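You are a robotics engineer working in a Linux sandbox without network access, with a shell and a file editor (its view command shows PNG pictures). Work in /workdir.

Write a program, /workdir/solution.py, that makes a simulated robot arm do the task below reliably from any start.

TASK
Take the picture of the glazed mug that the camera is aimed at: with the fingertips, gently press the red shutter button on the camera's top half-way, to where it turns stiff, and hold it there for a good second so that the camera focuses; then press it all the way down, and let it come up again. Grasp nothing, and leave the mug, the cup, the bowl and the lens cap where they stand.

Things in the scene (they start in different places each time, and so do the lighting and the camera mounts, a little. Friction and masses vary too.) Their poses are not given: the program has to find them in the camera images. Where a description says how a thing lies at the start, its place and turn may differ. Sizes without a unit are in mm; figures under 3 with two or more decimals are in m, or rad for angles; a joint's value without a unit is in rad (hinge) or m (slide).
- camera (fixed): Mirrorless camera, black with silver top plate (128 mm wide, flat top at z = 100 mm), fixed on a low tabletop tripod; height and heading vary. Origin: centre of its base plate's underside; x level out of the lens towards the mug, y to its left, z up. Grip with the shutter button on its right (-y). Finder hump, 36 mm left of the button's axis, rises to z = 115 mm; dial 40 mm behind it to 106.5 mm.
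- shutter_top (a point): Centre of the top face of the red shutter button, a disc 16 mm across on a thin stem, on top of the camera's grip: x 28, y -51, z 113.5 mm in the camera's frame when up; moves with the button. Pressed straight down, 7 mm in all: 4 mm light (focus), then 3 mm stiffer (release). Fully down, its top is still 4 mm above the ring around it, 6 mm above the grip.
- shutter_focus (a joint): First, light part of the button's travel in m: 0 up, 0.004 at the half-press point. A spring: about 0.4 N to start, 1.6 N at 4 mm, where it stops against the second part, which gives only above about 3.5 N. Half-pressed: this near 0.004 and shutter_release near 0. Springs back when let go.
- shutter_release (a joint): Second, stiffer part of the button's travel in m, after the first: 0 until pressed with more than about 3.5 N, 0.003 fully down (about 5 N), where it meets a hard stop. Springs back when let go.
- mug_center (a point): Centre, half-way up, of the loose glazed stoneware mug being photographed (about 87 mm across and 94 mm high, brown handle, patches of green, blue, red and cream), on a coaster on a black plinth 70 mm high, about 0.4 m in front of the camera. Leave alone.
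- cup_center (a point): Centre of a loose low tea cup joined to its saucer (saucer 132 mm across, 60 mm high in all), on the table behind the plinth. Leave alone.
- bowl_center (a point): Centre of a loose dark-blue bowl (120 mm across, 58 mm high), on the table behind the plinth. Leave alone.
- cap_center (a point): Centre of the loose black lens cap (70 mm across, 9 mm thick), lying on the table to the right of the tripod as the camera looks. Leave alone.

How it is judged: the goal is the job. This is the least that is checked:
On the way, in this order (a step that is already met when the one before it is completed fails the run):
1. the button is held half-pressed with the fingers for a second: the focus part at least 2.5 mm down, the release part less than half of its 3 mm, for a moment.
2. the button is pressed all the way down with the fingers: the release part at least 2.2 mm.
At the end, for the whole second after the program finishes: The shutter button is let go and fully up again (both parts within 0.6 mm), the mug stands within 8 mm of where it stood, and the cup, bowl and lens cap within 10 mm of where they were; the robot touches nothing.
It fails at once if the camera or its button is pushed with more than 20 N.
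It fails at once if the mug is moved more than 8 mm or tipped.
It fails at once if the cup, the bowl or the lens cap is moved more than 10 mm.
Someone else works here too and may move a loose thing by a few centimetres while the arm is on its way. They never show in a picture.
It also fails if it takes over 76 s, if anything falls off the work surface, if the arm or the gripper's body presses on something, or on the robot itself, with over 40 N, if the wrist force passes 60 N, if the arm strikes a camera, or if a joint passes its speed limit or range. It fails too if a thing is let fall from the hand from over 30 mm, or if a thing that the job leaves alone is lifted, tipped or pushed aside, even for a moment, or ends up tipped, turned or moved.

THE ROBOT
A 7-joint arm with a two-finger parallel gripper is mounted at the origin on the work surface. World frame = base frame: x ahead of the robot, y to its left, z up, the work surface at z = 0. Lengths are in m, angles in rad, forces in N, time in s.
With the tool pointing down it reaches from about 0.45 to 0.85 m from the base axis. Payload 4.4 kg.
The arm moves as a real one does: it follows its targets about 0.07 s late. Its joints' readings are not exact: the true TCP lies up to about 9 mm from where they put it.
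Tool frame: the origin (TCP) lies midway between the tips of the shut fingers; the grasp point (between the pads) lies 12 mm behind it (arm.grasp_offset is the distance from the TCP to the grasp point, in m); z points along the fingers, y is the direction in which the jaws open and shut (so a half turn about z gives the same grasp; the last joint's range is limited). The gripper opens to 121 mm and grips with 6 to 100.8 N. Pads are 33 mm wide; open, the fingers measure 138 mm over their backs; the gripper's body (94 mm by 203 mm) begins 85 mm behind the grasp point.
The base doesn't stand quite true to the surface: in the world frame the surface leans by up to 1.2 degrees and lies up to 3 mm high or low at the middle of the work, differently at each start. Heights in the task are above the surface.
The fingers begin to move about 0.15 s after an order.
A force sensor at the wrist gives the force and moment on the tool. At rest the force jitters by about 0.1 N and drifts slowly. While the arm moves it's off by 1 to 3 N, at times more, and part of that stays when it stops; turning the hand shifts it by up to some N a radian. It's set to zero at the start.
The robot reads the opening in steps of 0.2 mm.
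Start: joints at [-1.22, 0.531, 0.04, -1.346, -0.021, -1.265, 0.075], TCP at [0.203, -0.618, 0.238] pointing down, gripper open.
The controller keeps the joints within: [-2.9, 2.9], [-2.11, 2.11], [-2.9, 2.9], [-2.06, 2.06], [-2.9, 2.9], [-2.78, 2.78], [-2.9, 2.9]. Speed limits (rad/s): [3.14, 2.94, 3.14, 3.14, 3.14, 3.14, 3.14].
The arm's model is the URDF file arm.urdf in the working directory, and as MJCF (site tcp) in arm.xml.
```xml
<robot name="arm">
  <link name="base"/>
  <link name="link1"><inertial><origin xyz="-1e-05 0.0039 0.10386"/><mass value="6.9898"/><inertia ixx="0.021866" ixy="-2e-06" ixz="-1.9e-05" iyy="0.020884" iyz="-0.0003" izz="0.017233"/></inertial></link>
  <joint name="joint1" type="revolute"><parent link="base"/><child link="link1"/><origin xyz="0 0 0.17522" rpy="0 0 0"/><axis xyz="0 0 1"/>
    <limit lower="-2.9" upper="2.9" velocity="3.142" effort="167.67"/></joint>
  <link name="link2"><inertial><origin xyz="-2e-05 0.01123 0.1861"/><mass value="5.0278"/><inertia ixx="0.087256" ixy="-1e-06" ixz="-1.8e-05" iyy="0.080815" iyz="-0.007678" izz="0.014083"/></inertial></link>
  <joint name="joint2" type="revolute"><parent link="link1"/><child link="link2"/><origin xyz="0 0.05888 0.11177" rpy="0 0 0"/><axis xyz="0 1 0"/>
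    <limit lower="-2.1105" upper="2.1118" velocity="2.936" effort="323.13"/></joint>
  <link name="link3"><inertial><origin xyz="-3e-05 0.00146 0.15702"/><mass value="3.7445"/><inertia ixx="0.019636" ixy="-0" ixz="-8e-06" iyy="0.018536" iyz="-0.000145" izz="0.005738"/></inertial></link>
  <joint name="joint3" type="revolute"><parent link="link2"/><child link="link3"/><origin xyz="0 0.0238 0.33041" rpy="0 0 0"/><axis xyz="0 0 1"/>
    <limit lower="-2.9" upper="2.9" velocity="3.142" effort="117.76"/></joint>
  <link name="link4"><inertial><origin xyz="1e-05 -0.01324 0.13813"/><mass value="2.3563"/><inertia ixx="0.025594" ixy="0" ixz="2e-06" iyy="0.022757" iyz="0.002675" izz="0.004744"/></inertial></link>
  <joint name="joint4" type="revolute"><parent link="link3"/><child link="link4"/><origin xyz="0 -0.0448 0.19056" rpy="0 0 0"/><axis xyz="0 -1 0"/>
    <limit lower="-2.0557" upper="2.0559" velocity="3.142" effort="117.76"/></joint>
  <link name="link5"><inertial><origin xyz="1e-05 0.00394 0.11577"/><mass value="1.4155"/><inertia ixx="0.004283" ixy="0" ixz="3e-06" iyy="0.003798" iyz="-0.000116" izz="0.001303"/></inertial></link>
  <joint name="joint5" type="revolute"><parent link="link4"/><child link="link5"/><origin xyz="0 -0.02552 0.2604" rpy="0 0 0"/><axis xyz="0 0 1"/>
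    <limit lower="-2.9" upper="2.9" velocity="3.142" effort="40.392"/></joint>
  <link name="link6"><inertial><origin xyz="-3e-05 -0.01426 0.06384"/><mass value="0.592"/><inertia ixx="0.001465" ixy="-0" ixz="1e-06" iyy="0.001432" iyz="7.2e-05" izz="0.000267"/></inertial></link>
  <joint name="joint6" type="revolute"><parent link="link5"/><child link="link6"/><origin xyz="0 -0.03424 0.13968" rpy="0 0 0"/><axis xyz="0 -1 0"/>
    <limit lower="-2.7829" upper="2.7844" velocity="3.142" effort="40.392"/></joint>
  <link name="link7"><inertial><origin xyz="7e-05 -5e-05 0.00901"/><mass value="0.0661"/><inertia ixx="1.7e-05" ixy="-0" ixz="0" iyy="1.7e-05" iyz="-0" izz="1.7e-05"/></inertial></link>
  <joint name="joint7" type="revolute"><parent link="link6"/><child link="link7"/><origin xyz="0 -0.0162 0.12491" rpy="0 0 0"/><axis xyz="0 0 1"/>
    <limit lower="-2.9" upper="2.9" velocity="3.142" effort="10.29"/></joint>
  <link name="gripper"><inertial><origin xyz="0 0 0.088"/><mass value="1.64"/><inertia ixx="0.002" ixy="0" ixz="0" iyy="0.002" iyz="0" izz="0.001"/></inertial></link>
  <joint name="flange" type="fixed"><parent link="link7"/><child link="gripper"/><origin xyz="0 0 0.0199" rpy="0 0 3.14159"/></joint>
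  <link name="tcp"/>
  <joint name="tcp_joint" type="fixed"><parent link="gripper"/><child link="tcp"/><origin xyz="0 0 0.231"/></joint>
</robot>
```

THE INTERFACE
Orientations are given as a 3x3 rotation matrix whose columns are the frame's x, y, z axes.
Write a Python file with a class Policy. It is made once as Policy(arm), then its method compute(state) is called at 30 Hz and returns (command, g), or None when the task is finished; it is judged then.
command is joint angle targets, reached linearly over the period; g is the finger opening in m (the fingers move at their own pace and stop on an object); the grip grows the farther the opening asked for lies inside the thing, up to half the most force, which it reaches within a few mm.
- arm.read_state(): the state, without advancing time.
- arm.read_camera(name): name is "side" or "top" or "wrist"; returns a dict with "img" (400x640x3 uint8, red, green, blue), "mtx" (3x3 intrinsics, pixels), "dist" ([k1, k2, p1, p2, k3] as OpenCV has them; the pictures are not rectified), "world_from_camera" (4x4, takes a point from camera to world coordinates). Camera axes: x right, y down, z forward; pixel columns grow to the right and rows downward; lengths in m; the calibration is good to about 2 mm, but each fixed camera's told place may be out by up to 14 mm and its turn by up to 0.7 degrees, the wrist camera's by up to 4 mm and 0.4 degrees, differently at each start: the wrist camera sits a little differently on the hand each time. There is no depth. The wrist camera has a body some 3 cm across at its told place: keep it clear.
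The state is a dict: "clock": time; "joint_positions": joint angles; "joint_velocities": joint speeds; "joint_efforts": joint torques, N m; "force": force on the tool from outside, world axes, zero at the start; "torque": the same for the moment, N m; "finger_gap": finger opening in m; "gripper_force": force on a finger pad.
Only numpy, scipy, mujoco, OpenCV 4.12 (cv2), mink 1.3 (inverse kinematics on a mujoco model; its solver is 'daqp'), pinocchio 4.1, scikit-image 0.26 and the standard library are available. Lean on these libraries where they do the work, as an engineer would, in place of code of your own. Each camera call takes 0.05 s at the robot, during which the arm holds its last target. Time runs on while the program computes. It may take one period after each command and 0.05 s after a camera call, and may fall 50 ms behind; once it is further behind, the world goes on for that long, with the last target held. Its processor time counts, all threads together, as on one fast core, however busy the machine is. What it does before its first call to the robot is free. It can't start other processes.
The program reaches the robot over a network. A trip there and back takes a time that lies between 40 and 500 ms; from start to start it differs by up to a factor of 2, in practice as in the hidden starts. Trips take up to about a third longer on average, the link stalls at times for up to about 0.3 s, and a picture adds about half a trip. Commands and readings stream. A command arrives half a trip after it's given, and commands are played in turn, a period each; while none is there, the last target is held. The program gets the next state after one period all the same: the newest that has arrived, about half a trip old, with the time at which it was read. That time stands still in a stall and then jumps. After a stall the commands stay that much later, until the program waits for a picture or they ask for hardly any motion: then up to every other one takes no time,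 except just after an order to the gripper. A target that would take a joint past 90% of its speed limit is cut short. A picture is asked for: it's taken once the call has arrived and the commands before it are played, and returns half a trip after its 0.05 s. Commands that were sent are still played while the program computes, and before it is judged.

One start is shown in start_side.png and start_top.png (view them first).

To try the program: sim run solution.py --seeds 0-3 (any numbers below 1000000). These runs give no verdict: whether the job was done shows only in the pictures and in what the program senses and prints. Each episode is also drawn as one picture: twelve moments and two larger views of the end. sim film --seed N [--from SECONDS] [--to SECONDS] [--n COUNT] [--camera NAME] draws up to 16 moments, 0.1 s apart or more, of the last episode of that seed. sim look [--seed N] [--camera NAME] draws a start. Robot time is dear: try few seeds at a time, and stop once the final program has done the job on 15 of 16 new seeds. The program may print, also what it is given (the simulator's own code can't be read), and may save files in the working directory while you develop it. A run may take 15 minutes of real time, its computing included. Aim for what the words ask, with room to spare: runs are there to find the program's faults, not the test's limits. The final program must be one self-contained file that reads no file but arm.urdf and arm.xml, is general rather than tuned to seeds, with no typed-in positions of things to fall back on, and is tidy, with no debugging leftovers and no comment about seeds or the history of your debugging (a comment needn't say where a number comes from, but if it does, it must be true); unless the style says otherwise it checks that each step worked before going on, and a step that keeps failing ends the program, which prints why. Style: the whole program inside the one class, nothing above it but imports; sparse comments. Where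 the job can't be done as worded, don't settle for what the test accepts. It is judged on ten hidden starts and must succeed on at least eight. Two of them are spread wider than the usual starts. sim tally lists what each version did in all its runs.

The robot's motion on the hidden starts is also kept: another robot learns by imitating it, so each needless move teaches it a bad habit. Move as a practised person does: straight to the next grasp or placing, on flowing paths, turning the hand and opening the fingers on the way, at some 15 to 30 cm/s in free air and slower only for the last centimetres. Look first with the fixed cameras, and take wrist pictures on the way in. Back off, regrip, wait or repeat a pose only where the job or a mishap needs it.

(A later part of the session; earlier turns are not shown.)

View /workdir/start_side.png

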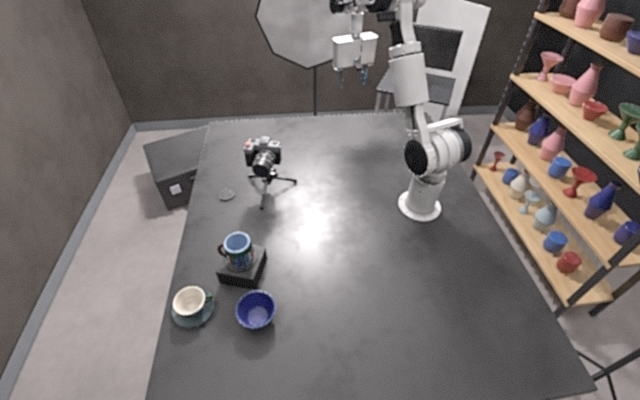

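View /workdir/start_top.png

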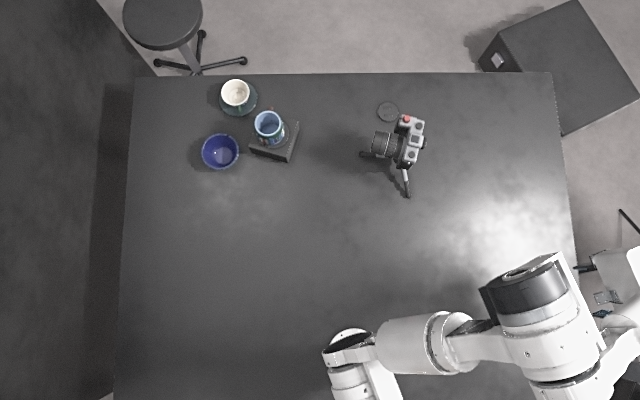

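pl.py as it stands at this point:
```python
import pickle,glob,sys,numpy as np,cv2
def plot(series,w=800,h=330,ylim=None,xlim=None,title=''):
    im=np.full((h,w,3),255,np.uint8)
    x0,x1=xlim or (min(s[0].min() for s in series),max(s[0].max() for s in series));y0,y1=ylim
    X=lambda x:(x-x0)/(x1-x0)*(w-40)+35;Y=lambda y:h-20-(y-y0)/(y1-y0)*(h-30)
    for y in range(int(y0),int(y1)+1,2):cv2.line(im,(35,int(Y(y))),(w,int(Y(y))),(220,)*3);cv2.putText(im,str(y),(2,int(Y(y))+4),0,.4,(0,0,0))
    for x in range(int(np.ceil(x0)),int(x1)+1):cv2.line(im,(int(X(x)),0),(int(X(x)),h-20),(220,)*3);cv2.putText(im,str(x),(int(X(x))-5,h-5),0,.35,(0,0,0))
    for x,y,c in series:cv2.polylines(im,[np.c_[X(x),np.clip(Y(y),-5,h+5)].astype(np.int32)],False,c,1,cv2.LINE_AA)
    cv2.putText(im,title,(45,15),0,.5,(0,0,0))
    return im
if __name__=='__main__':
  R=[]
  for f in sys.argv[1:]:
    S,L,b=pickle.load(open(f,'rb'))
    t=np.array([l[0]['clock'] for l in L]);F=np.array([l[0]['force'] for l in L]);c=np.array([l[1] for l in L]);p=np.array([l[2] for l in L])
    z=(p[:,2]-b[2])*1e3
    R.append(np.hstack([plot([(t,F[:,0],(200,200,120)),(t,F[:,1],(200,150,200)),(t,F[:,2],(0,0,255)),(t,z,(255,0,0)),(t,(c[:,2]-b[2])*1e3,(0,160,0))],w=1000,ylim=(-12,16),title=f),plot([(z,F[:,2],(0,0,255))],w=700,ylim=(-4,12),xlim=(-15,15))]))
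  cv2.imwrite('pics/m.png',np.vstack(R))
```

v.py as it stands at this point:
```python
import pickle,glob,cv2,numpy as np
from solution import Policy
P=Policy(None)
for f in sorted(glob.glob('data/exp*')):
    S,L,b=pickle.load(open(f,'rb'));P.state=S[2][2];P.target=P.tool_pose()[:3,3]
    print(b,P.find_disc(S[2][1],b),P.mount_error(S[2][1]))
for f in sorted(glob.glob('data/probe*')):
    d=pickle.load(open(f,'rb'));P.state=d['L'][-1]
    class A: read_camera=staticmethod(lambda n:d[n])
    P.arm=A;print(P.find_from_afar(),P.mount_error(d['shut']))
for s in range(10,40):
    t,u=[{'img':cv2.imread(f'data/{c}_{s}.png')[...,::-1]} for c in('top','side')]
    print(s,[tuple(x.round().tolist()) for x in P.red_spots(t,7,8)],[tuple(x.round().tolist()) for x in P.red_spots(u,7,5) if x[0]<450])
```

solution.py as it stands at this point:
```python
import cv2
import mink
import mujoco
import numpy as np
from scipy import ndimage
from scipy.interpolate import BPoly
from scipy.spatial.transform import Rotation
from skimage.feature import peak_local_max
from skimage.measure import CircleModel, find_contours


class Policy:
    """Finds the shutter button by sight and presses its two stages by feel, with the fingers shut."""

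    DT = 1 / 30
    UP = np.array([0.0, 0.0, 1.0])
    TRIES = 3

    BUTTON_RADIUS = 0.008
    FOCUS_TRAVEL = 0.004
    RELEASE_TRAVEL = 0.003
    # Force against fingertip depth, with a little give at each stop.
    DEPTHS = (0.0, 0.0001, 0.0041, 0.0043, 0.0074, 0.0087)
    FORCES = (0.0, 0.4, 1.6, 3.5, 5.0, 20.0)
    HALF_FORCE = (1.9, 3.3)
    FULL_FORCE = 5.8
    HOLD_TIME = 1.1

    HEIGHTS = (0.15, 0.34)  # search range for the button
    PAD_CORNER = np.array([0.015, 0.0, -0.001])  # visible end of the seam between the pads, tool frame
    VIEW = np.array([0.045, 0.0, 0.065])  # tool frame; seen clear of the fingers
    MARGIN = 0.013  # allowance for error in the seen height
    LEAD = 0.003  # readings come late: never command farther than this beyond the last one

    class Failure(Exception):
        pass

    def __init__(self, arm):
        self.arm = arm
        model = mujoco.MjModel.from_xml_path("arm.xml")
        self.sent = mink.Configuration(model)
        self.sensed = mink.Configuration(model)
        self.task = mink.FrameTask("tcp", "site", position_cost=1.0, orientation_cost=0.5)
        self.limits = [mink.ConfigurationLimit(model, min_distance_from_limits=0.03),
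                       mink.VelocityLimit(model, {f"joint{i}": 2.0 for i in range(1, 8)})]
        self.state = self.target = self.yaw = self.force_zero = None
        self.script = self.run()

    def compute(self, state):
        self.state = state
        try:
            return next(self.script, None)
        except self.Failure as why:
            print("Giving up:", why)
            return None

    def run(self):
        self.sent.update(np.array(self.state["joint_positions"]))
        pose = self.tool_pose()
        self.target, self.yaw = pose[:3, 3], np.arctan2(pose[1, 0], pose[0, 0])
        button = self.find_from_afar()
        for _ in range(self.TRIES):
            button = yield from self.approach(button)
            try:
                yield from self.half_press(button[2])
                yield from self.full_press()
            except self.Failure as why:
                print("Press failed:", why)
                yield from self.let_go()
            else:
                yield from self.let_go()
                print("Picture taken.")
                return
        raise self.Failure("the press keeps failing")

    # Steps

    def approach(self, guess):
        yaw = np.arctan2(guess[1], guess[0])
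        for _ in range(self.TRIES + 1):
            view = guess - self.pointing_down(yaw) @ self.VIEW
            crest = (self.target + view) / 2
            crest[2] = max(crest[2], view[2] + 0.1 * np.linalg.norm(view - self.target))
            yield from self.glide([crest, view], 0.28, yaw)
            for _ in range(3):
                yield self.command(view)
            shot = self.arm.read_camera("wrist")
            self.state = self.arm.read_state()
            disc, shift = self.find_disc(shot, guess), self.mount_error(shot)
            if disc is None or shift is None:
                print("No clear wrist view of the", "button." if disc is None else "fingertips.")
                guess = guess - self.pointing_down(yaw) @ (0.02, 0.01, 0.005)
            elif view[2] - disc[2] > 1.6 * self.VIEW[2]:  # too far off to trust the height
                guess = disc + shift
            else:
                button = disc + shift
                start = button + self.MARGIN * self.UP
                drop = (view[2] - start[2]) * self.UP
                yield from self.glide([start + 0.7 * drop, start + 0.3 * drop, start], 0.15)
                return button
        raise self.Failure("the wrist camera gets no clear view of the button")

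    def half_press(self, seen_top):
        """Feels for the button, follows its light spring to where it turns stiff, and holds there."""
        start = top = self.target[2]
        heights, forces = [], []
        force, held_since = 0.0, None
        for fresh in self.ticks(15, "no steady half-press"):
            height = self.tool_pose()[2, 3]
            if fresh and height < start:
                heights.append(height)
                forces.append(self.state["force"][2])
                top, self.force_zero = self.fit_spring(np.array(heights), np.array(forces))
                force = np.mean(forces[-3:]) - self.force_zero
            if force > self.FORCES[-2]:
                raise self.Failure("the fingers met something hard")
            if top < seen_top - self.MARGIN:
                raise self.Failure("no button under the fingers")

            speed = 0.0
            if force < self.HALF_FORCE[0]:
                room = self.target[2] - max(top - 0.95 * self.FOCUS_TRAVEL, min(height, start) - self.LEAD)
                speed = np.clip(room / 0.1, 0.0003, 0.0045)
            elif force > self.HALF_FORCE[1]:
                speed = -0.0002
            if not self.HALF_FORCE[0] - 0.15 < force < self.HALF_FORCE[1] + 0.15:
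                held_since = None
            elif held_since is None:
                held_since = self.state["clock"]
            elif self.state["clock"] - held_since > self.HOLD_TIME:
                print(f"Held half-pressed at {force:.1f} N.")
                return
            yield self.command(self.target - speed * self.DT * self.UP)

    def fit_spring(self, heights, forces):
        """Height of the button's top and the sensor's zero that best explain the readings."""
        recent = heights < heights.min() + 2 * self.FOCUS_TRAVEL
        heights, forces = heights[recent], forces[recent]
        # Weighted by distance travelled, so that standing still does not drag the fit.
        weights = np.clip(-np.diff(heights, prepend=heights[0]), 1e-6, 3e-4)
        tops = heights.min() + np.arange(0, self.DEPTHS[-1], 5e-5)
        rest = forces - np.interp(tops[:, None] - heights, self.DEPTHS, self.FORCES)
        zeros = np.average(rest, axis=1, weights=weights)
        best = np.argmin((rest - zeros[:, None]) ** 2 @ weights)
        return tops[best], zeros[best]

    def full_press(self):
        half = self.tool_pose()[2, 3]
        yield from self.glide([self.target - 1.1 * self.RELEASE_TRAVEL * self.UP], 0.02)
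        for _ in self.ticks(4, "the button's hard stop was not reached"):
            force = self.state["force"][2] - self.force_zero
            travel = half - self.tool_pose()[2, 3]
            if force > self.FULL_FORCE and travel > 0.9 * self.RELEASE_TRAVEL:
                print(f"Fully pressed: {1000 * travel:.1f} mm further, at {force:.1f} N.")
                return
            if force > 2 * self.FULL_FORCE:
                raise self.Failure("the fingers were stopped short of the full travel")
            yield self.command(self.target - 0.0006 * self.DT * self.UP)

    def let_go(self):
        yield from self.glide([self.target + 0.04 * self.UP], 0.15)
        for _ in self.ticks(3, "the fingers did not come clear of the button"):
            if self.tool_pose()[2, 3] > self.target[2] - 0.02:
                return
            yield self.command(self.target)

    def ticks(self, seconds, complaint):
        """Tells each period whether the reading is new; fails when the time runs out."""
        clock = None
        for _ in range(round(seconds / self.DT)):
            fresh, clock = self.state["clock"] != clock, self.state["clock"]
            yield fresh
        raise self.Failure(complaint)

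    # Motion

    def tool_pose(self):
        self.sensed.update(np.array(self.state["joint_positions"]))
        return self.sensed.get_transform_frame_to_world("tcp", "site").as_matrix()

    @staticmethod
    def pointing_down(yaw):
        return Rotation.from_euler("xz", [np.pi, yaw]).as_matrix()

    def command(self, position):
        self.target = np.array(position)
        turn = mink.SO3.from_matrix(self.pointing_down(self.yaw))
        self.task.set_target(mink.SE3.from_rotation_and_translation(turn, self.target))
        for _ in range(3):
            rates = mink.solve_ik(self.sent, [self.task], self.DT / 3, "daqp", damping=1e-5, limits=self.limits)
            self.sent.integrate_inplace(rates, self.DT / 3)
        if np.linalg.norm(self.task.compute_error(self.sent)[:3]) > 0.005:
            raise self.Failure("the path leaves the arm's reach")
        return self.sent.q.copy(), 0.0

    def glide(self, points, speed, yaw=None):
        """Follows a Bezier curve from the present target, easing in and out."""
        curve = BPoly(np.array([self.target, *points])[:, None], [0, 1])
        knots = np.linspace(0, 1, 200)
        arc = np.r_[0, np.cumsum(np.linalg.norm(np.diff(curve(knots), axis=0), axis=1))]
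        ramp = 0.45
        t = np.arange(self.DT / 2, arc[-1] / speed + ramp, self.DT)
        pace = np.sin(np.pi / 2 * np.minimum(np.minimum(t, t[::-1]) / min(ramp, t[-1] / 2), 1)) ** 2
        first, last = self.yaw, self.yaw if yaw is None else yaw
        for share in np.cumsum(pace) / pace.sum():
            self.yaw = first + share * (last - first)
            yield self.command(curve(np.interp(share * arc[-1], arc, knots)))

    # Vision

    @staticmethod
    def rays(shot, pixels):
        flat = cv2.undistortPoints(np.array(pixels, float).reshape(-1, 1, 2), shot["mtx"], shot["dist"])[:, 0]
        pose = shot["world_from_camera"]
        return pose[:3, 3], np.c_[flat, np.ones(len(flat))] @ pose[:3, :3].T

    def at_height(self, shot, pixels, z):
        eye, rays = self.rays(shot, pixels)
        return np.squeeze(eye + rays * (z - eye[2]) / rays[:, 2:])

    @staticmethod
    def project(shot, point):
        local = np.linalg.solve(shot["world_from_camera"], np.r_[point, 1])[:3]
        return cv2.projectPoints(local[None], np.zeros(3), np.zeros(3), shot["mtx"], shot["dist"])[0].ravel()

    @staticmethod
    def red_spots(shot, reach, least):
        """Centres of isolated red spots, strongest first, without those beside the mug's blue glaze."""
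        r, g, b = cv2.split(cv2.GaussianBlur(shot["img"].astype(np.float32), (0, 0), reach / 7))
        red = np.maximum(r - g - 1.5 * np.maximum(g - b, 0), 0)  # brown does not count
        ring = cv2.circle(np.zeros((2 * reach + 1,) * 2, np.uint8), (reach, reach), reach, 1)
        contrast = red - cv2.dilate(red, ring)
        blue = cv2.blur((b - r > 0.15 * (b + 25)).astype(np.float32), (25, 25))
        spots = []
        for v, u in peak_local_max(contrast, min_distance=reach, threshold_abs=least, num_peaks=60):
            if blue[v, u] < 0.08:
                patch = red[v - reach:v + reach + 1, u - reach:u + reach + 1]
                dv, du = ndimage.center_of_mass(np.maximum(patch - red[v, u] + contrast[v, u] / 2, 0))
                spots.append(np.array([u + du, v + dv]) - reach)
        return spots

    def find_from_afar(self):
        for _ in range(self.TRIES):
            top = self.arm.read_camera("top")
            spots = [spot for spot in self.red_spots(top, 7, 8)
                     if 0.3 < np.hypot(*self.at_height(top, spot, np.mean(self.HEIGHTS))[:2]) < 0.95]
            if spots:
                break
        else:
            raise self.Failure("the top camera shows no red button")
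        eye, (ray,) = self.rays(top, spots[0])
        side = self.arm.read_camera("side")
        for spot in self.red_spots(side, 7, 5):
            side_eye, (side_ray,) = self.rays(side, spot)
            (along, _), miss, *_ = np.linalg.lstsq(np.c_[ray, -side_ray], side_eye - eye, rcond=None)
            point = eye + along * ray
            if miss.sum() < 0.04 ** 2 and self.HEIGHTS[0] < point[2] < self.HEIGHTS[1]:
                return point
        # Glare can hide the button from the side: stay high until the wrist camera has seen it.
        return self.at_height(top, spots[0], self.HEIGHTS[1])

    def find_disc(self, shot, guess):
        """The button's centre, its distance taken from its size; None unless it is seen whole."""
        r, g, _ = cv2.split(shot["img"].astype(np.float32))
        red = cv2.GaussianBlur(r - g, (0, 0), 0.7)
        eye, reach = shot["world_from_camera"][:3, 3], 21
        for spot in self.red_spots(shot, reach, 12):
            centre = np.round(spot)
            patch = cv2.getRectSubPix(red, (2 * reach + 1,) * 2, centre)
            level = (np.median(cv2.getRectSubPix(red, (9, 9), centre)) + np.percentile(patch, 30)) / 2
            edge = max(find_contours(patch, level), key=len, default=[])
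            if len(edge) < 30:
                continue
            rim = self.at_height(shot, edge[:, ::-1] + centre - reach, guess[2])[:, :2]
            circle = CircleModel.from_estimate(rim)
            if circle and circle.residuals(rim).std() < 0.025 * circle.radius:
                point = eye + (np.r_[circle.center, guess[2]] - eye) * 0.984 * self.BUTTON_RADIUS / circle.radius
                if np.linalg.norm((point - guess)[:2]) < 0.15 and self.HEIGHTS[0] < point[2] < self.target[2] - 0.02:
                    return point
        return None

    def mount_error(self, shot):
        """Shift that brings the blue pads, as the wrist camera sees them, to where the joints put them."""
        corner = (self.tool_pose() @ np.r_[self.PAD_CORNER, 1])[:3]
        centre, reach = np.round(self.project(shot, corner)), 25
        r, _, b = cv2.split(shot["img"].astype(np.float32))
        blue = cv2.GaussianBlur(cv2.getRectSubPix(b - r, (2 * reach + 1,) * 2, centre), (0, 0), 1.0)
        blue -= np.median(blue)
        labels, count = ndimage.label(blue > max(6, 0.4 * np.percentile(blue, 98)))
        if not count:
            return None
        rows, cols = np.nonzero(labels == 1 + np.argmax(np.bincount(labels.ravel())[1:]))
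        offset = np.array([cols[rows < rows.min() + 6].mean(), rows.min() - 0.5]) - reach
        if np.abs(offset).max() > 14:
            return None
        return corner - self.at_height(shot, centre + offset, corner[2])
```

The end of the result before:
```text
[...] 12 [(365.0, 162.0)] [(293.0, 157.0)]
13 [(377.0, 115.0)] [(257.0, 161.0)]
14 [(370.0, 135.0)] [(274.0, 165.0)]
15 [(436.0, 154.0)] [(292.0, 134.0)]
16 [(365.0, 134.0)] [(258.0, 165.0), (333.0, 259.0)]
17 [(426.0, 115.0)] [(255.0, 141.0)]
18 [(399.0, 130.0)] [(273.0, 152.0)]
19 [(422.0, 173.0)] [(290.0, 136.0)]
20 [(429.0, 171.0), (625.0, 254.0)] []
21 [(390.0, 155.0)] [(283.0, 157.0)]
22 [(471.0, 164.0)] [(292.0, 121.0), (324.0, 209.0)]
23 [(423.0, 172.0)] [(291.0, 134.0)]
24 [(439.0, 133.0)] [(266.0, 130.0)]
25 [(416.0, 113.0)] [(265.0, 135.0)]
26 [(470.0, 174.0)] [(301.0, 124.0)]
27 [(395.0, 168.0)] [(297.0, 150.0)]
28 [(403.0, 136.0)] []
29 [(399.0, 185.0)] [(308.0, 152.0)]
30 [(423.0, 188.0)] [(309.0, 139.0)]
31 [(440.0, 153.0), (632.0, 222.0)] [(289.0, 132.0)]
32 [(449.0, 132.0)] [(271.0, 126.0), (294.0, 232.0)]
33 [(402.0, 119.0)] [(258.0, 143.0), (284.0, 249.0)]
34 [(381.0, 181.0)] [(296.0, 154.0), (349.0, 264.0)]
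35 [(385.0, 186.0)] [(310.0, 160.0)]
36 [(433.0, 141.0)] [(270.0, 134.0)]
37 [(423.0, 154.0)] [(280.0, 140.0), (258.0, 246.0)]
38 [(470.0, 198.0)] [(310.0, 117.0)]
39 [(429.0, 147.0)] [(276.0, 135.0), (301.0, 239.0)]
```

```bash
cd /workdir; cat solution.py log_tail.py > dev.py; sim run dev.py --seeds 0-3; python pl.py data/run*
```

View /workdir/pics/m.png

```text
seed 0: ran (22.3 s)
  peaks (forces smoothed over 0.04 s; joint_speed as a share of its limit): {'wrist_N': 8.18, 'joint_speed': 0.13}
  printed:
    afar [ 0.562 -0.27   0.34 ] wrist-afar [ 26.1 -26.9 -84.6] pics 4
    Held half-pressed at 3.4 N.
    Fully pressed: 3.2 mm further, at 6.7 N.
    Picture taken.
    felt-seen mm 3.3 zero 0.09 0.5881
seed 1: ran (60.41 s)
  peaks (forces smoothed over 0.04 s; joint_speed as a share of its limit): {'wrist_N': 3.83, 'joint_speed': 0.15}
  printed:
    afar [0.542 0.046 0.266] wrist-afar [ 15.6 -15.    1.9] pics 3
    Press failed: no steady half-press
    afar [0.557 0.031 0.268] wrist-afar [ 0.9 -0.2 -1.6] pics 4
    Press failed: no steady half-press
    afar [0.558 0.031 0.267] wrist-afar [ 0.3 -0.2  1.3] pics 5
    Press failed: no steady half-press
    Giving up: the press keeps failing
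    felt-seen mm -2.6 zero 0.21 0.5586
seed 2: ran (30.31 s)
  peaks (forces smoothed over 0.04 s; joint_speed as a share of its limit): {'wrist_N': 3.59, 'joint_speed': 0.12}
  printed:
    afar [ 0.599 -0.234  0.211] wrist-afar [-20.    8.2  22.5] pics 3
    Press failed: the fingers met something hard
    afar [ 0.579 -0.226  0.234] wrist-afar [1.2 0.8 0.1] pics 4
    Press failed: no steady half-press
    afar [ 0.581 -0.225  0.234] wrist-afar [ 1.  -0.5  2.1] pics 5
    Press failed: the fingers met something hard
    Giving up: the press keeps failing
    felt-seen mm 20.3 zero -5.45 0.5815
seed 3: ran (16.52 s)
  peaks (forces smoothed over 0.04 s; joint_speed as a share of its limit): {'wrist_N': 7.0, 'joint_speed': 0.18}
  printed:
    afar [ 0.415 -0.152  0.34 ] wrist-afar [ 19.4 -11.7 -92.2] pics 4
    Held half-pressed at 3.3 N.
    Fully pressed: 3.1 mm further, at 5.8 N.
    Picture taken.
    felt-seen mm 2.1 zero -0.13 0.4340
seed 0 drawn, picture: /workdir/pics/film_10_0.png
seed 1 drawn, picture: /workdir/pics/film_10_1.png
seed 2 drawn, picture: /workdir/pics/film_10_2.png
seed 3 drawn, picture: /workdir/pics/film_10_3.png
4 run
```

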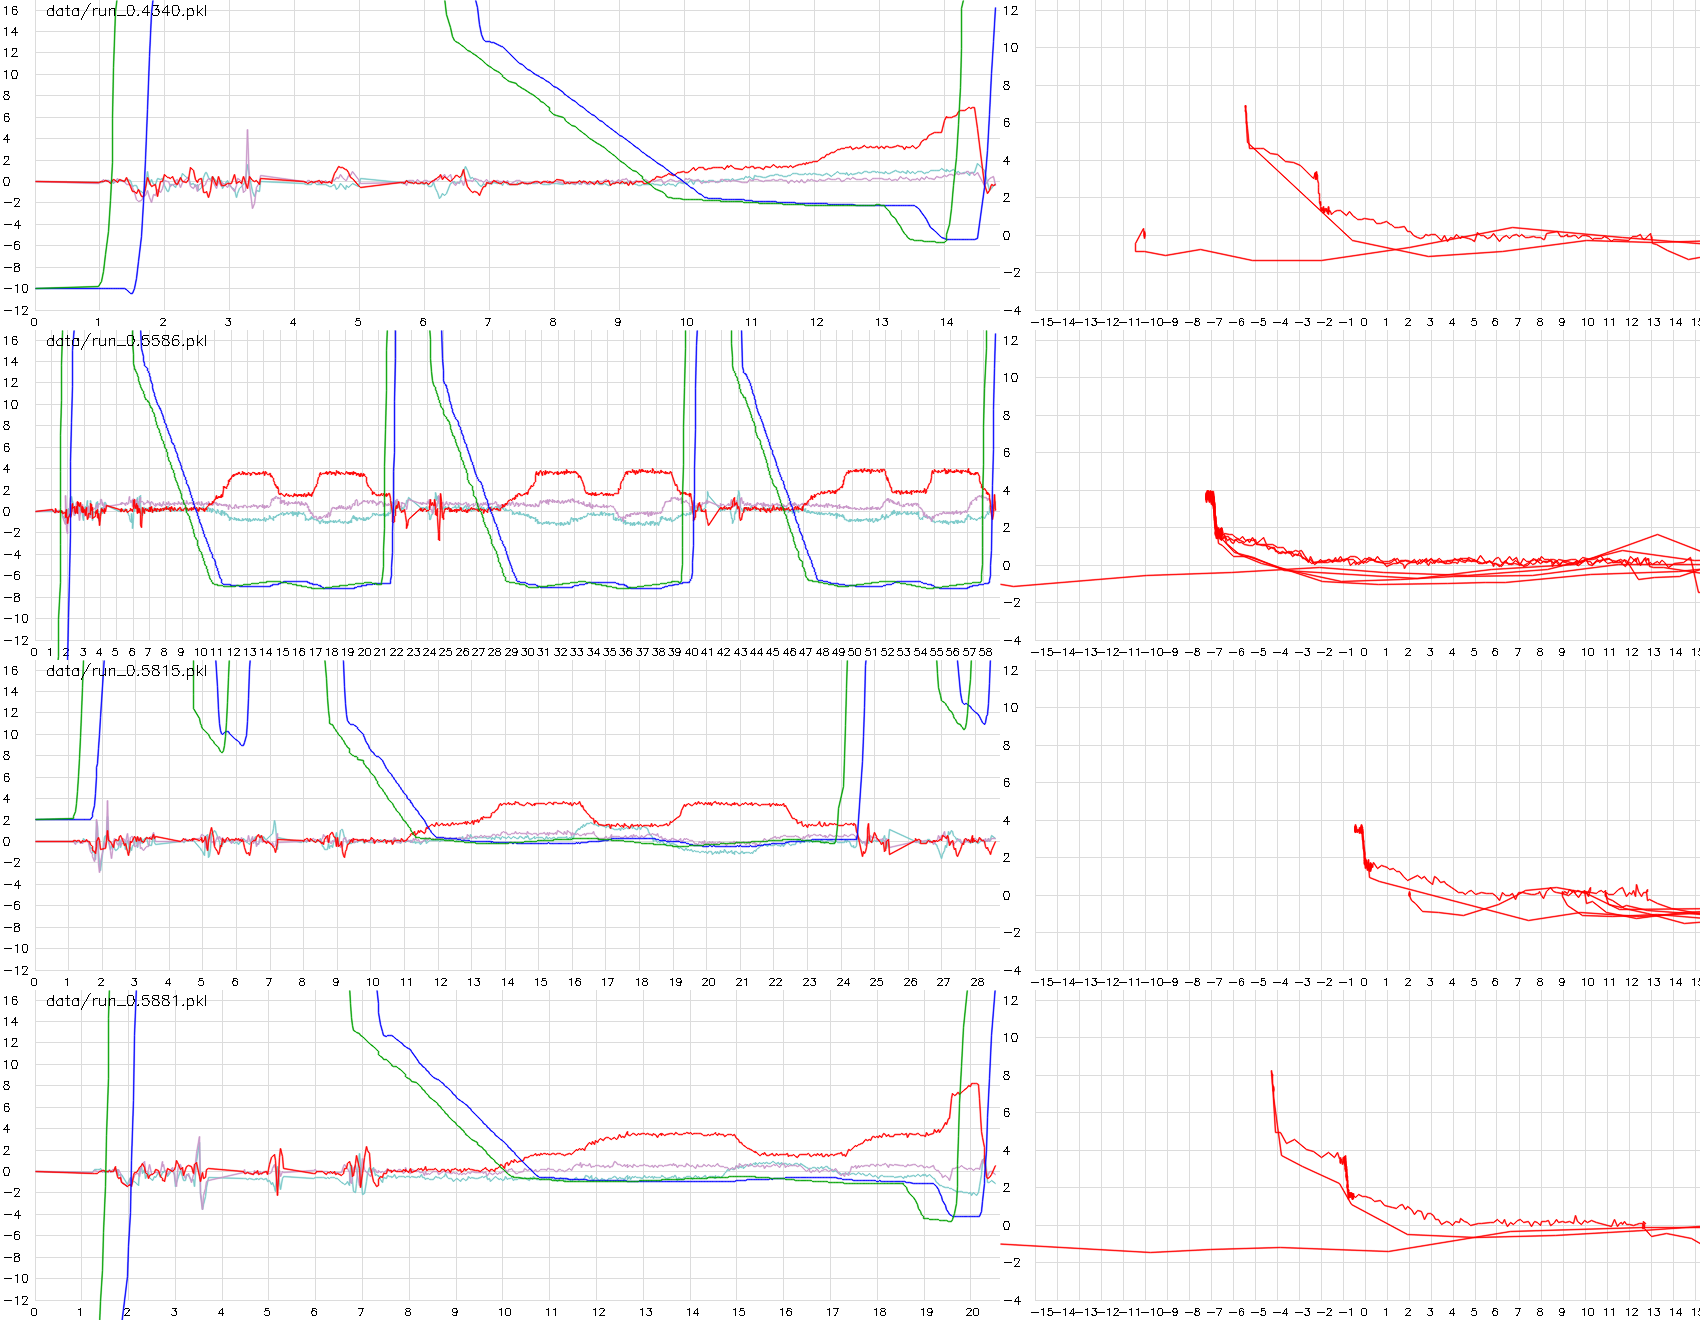

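```bash
cd /workdir; python - <<'E'
s=open('solution.py').read()
a=s.index('    def half_press');b=s.index('    def full_press')
s=s[:a]+'''    def half_press(self, seen_top):
        """Feels for the button and follows its light spring; returns the height at which it turns stiff."""
        start = top = self.target[2]
        heights, forces = np.empty(0), np.empty(0)
        for fresh in self.ticks(14, "the button did not turn stiff"):
            height = self.tool_pose()[2, 3]
            if fresh and height < start:
                heights, forces = np.append(heights, height), np.append(forces, self.state["force"][2])
                top, self.force_zero = self.fit_spring(heights, forces)
                if len(forces) > 3 and forces[-2:].min() - self.force_zero > self.STIFF_FORCE:
                    return heights[-3:-1].mean()
            if top < seen_top - self.MARGIN:
                raise self.Failure("no button under the fingers")
            room = self.target[2] - max(top - self.FOCUS_TRAVEL, min(height, start) - self.LEAD)
            speed = np.clip(room / 0.1, self.CREEP_SPEED, self.FEEL_SPEED)
            yield self.command(self.target - speed * self.DT * self.UP)

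    def fit_spring(self, heights, forces):
        """Height of the button's top and the sensor's zero that best explain the readings."""
        recent = heights < heights.min() + 2 * self.FOCUS_TRAVEL
        heights, forces = heights[recent], forces[recent]
        tops = heights.min() + np.arange(0, self.DEPTHS[-1], 5e-5)
        rest = forces - np.interp(tops[:, None] - heights, self.DEPTHS, self.FORCES)
        rest = np.c_[np.full(len(tops), self.free_force), rest]
        # Weighted by distance travelled, so that standing still does not drag the fit.
        weights = np.r_[5e-4, np.clip(-np.diff(heights, prepend=heights[0]), 1e-6, 3e-4)]
        zeros = np.average(rest, axis=1, weights=weights)
        best = np.argmin((rest - zeros[:, None]) ** 2 @ weights)
        return tops[best], zeros[best]

    def hold_focus(self, stiff):
        place = np.r_[self.target[:2], max(self.target[2], stiff - 0.0002)]
        since = self.state["clock"]
        for _ in self.ticks(4, "the half-press was not steady"):
            force = self.state["force"][2] - self.force_zero
            if abs(self.tool_pose()[2, 3] - stiff) > 0.0006 or not self.HOLD_FORCE[0] < force < self.HOLD_FORCE[1]:
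                since = self.state["clock"]
            if self.state["clock"] - since > self.HOLD_TIME:
                print(f"Held half-pressed at {force:.1f} N.")
                return
            yield self.command(place)

'''+s[b:]
s=s.replace('''    HALF_FORCE = (1.9, 3.3)
''','''    STIFF_FORCE = 2.1
    HOLD_FORCE = (1.1, 4.3)
''').replace('''                yield from self.half_press(button[2])
''','''                stiff = yield from self.half_press(button[2])
                yield from self.hold_focus(stiff)
''').replace('''beyond the last one
''','''beyond the last one
    FEEL_SPEED = 0.005
    CREEP_SPEED = 0.0005
''').replace('0.0006 * self.DT','self.CREEP_SPEED * self.DT').replace('self.yaw = self.force_zero = None','self.yaw = self.free_force = self.force_zero = None').replace('''                button = disc + shift
''','''                button = disc + shift
                self.free_force = self.state["force"][2]
''')
open('solution.py','w').write(s)
E
cat > v.py <<'E'
import pickle,glob,cv2,numpy as np
from solution import Policy
P=Policy(None);R=[]
for f in sorted(glob.glob('data/run*')):
    S,L,b=pickle.load(open(f,'rb'));x=S[1][1]
    u,v=P.project(x,b).astype(int);print(u,v,[s for s in P.red_spots(x,7,2) if s[0]<450])
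    R.append(cv2.resize(x['img'][v-20:v+20,u-20:u+20],(400,400),interpolation=cv2.INTER_NEAREST))
cv2.imwrite('pics/a.png',np.hstack(R)[...,::-1])
E
python v.py; mkdir -p old; mv data/run* old; cat solution.py log_tail.py > dev.py; sim run dev.py --seeds 1,2,4,5; python pl.py data/run*
```

View /workdir/pics/a.png

View /workdir/pics/m.png

```text
315 146 []
285 167 [array([287.71458157, 169.05179797])]
290 133 [array([286.69633543, 137.56970805]), array([231.95210182, 262.41010156])]
281 118 [array([265.79443572, 282.55536407]), array([281.04125922, 120.70244659]), array([187.29030916, 189.04282352])]
seed 1: ran (16.2 s)
  peaks (forces smoothed over 0.04 s; joint_speed as a share of its limit): {'wrist_N': 8.66, 'joint_speed': 0.15}
  printed:
    afar [0.542 0.046 0.266] wrist-afar [ 15.6 -15.    1.9] pics 3
    Held half-pressed at 3.4 N.
    Fully pressed: 3.0 mm further, at 6.3 N.
    Picture taken.
    felt-seen mm -3.1 zero 0.18 0.5574
seed 2: ran (13.45 s)
  peaks (forces smoothed over 0.04 s; joint_speed as a share of its limit): {'wrist_N': 7.52, 'joint_speed': 0.11}
  printed:
    afar [ 0.599 -0.234  0.211] wrist-afar [-20.    8.2  22.5] pics 3
    Held half-pressed at 3.4 N.
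    Fully pressed: 3.1 mm further, at 6.6 N.
    Picture taken.
    felt-seen mm 6.3 zero 0.06 0.5793
seed 4: ran (13.02 s)
  peaks (forces smoothed over 0.04 s; joint_speed as a share of its limit): {'wrist_N': 6.52, 'joint_speed': 0.11}
  printed:
    afar [ 0.625 -0.069  0.243] wrist-afar [ 8.2  5.  22.3] pics 3
    Held half-pressed at 3.5 N.
    Fully pressed: 3.0 mm further, at 5.9 N.
    Picture taken.
    felt-seen mm 3.0 zero 0.03 0.6333
seed 5: ran (12.19 s)
  peaks (forces smoothed over 0.04 s; joint_speed as a share of its limit): {'wrist_N': 7.46, 'joint_speed': 0.14}
  printed:
    afar [ 0.498 -0.118  0.232] wrist-afar [ 4.3  3.5 10.4] pics 3
    Held half-pressed at 3.6 N.
    Fully pressed: 3.1 mm further, at 5.9 N.
    Picture taken.
    felt-seen mm 4.6 zero 0.01 0.5026
seed 1 drawn, picture: /workdir/pics/film_14_1.png
seed 2 drawn, picture: /workdir/pics/film_14_2.png
seed 4 drawn, picture: /workdir/pics/film_14_4.png
seed 5 drawn, picture: /workdir/pics/film_14_5.png
4 run
```

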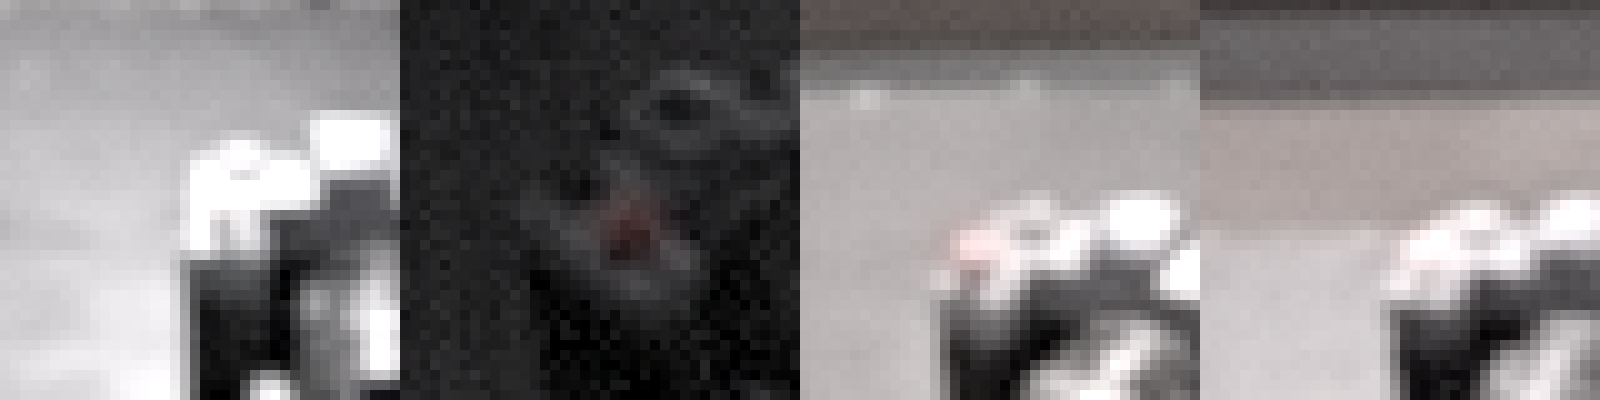

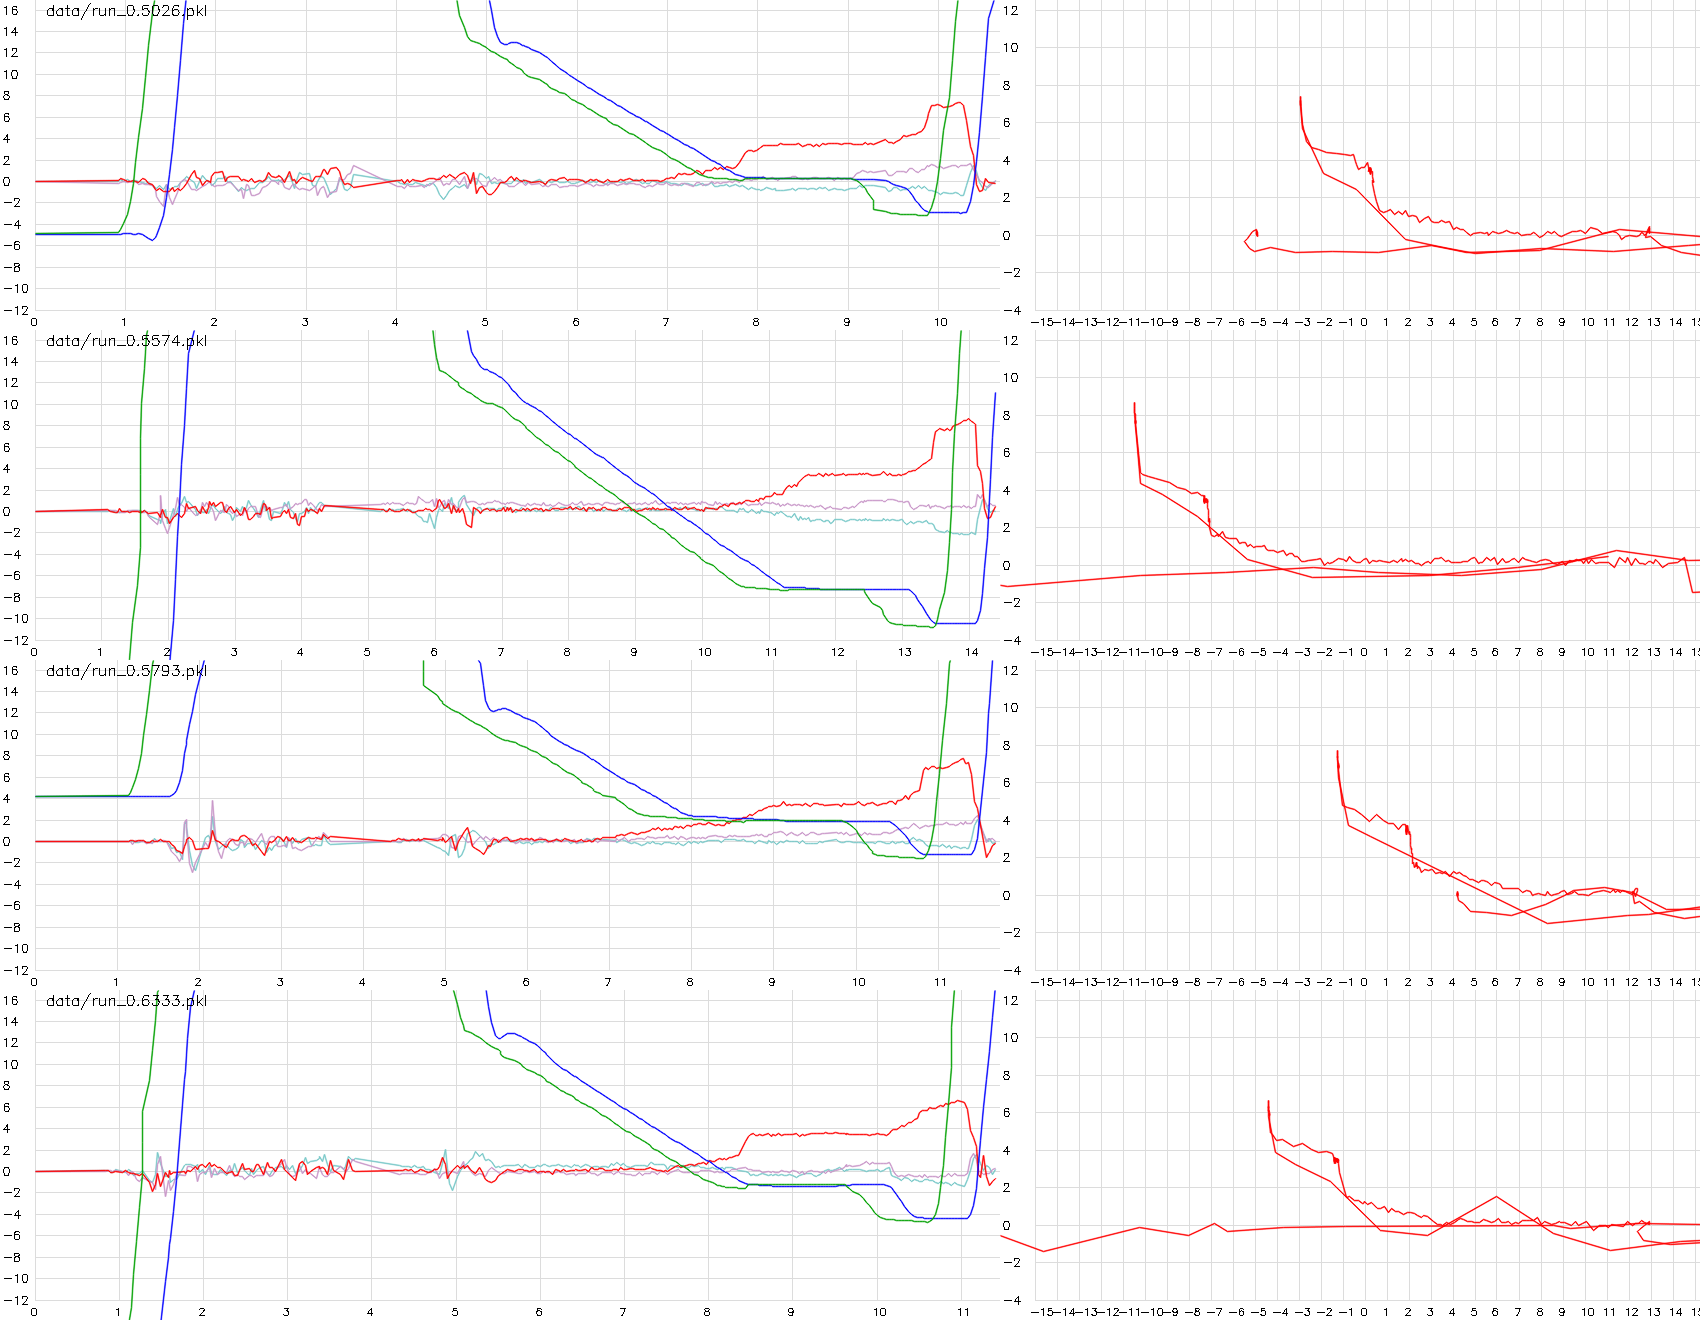

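```bash
cd /workdir; cat > v.py <<'E'
import pickle,glob,cv2,numpy as np,sys
from solution import Policy
P=Policy(None);R=[]
for f in sys.argv[1:]:
    S,L,b=pickle.load(open(f,'rb'));x=S[-1][1];P.state=S[-1][2];P.target=S[-1][3]
    d=P.find_disc(x,b);sh=P.mount_error(x);u,v=P.project(x,d).round().astype(int)
    c=(P.tool_pose()@np.r_[P.PAD_CORNER,1])[:3];pc=P.project(x,c-sh)
    print(f,'err %.1f'%((L[-1][3][0]-d[2])*1e3),'rgb',x['img'][v-3:v+4,u-3:u+4].mean((0,1)).round(),'pix',u,v,'dist %.3f'%(x['world_from_camera'][2,3]-d[2]),pc.round(1))
    a=cv2.resize(x['img'][v-20:v+20,u-20:u+20],(200,200),interpolation=cv2.INTER_NEAREST)
    t=cv2.resize(x['img'][195:245,285:335],(200,200),interpolation=cv2.INTER_NEAREST);cv2.circle(t,((pc-(285,195)+.5)*4).astype(int),2,(255,255,0),-1)
    R.append(np.vstack([a,t]))
while len(R)%8:R.append(R[0]*0)
cv2.imwrite('pics/a.png',np.vstack([np.hstack(R[i:i+8]) for i in range(0,len(R),8)])[...,::-1])
E
python v.py data/run* old/run_0.4340.pkl old/run_0.5881.pkl;  p=$(sim film --seed 1 --from 5 --to 15 --n 9 --camera wrist | awk '{print $NF}'); cp $p pics/b.png
```

View /workdir/pics/a.png

View /workdir/pics/b.png

View /workdir/pics/film_14_2.png

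```text
data/run_0.5026.pkl err 4.6 rgb [246. 118. 117.] pix 306 140 dist 0.265 [310.4 209.5]
data/run_0.5574.pkl err -3.1 rgb [255. 143. 142.] pix 329 130 dist 0.273 [302.7 217.5]
data/run_0.5793.pkl err 6.3 rgb [243. 116. 116.] pix 310 187 dist 0.253 [308.2 218.5]
data/run_0.6333.pkl err 3.0 rgb [254. 131. 131.] pix 302 137 dist 0.253 [309.5 211.5]
old/run_0.4340.pkl err 2.1 rgb [252. 122. 122.] pix 310 149 dist 0.276 [307.1 215.5]
old/run_0.5881.pkl err 3.3 rgb [227. 104. 103.] pix 313 152 dist 0.274 [309.3 218.5]
```

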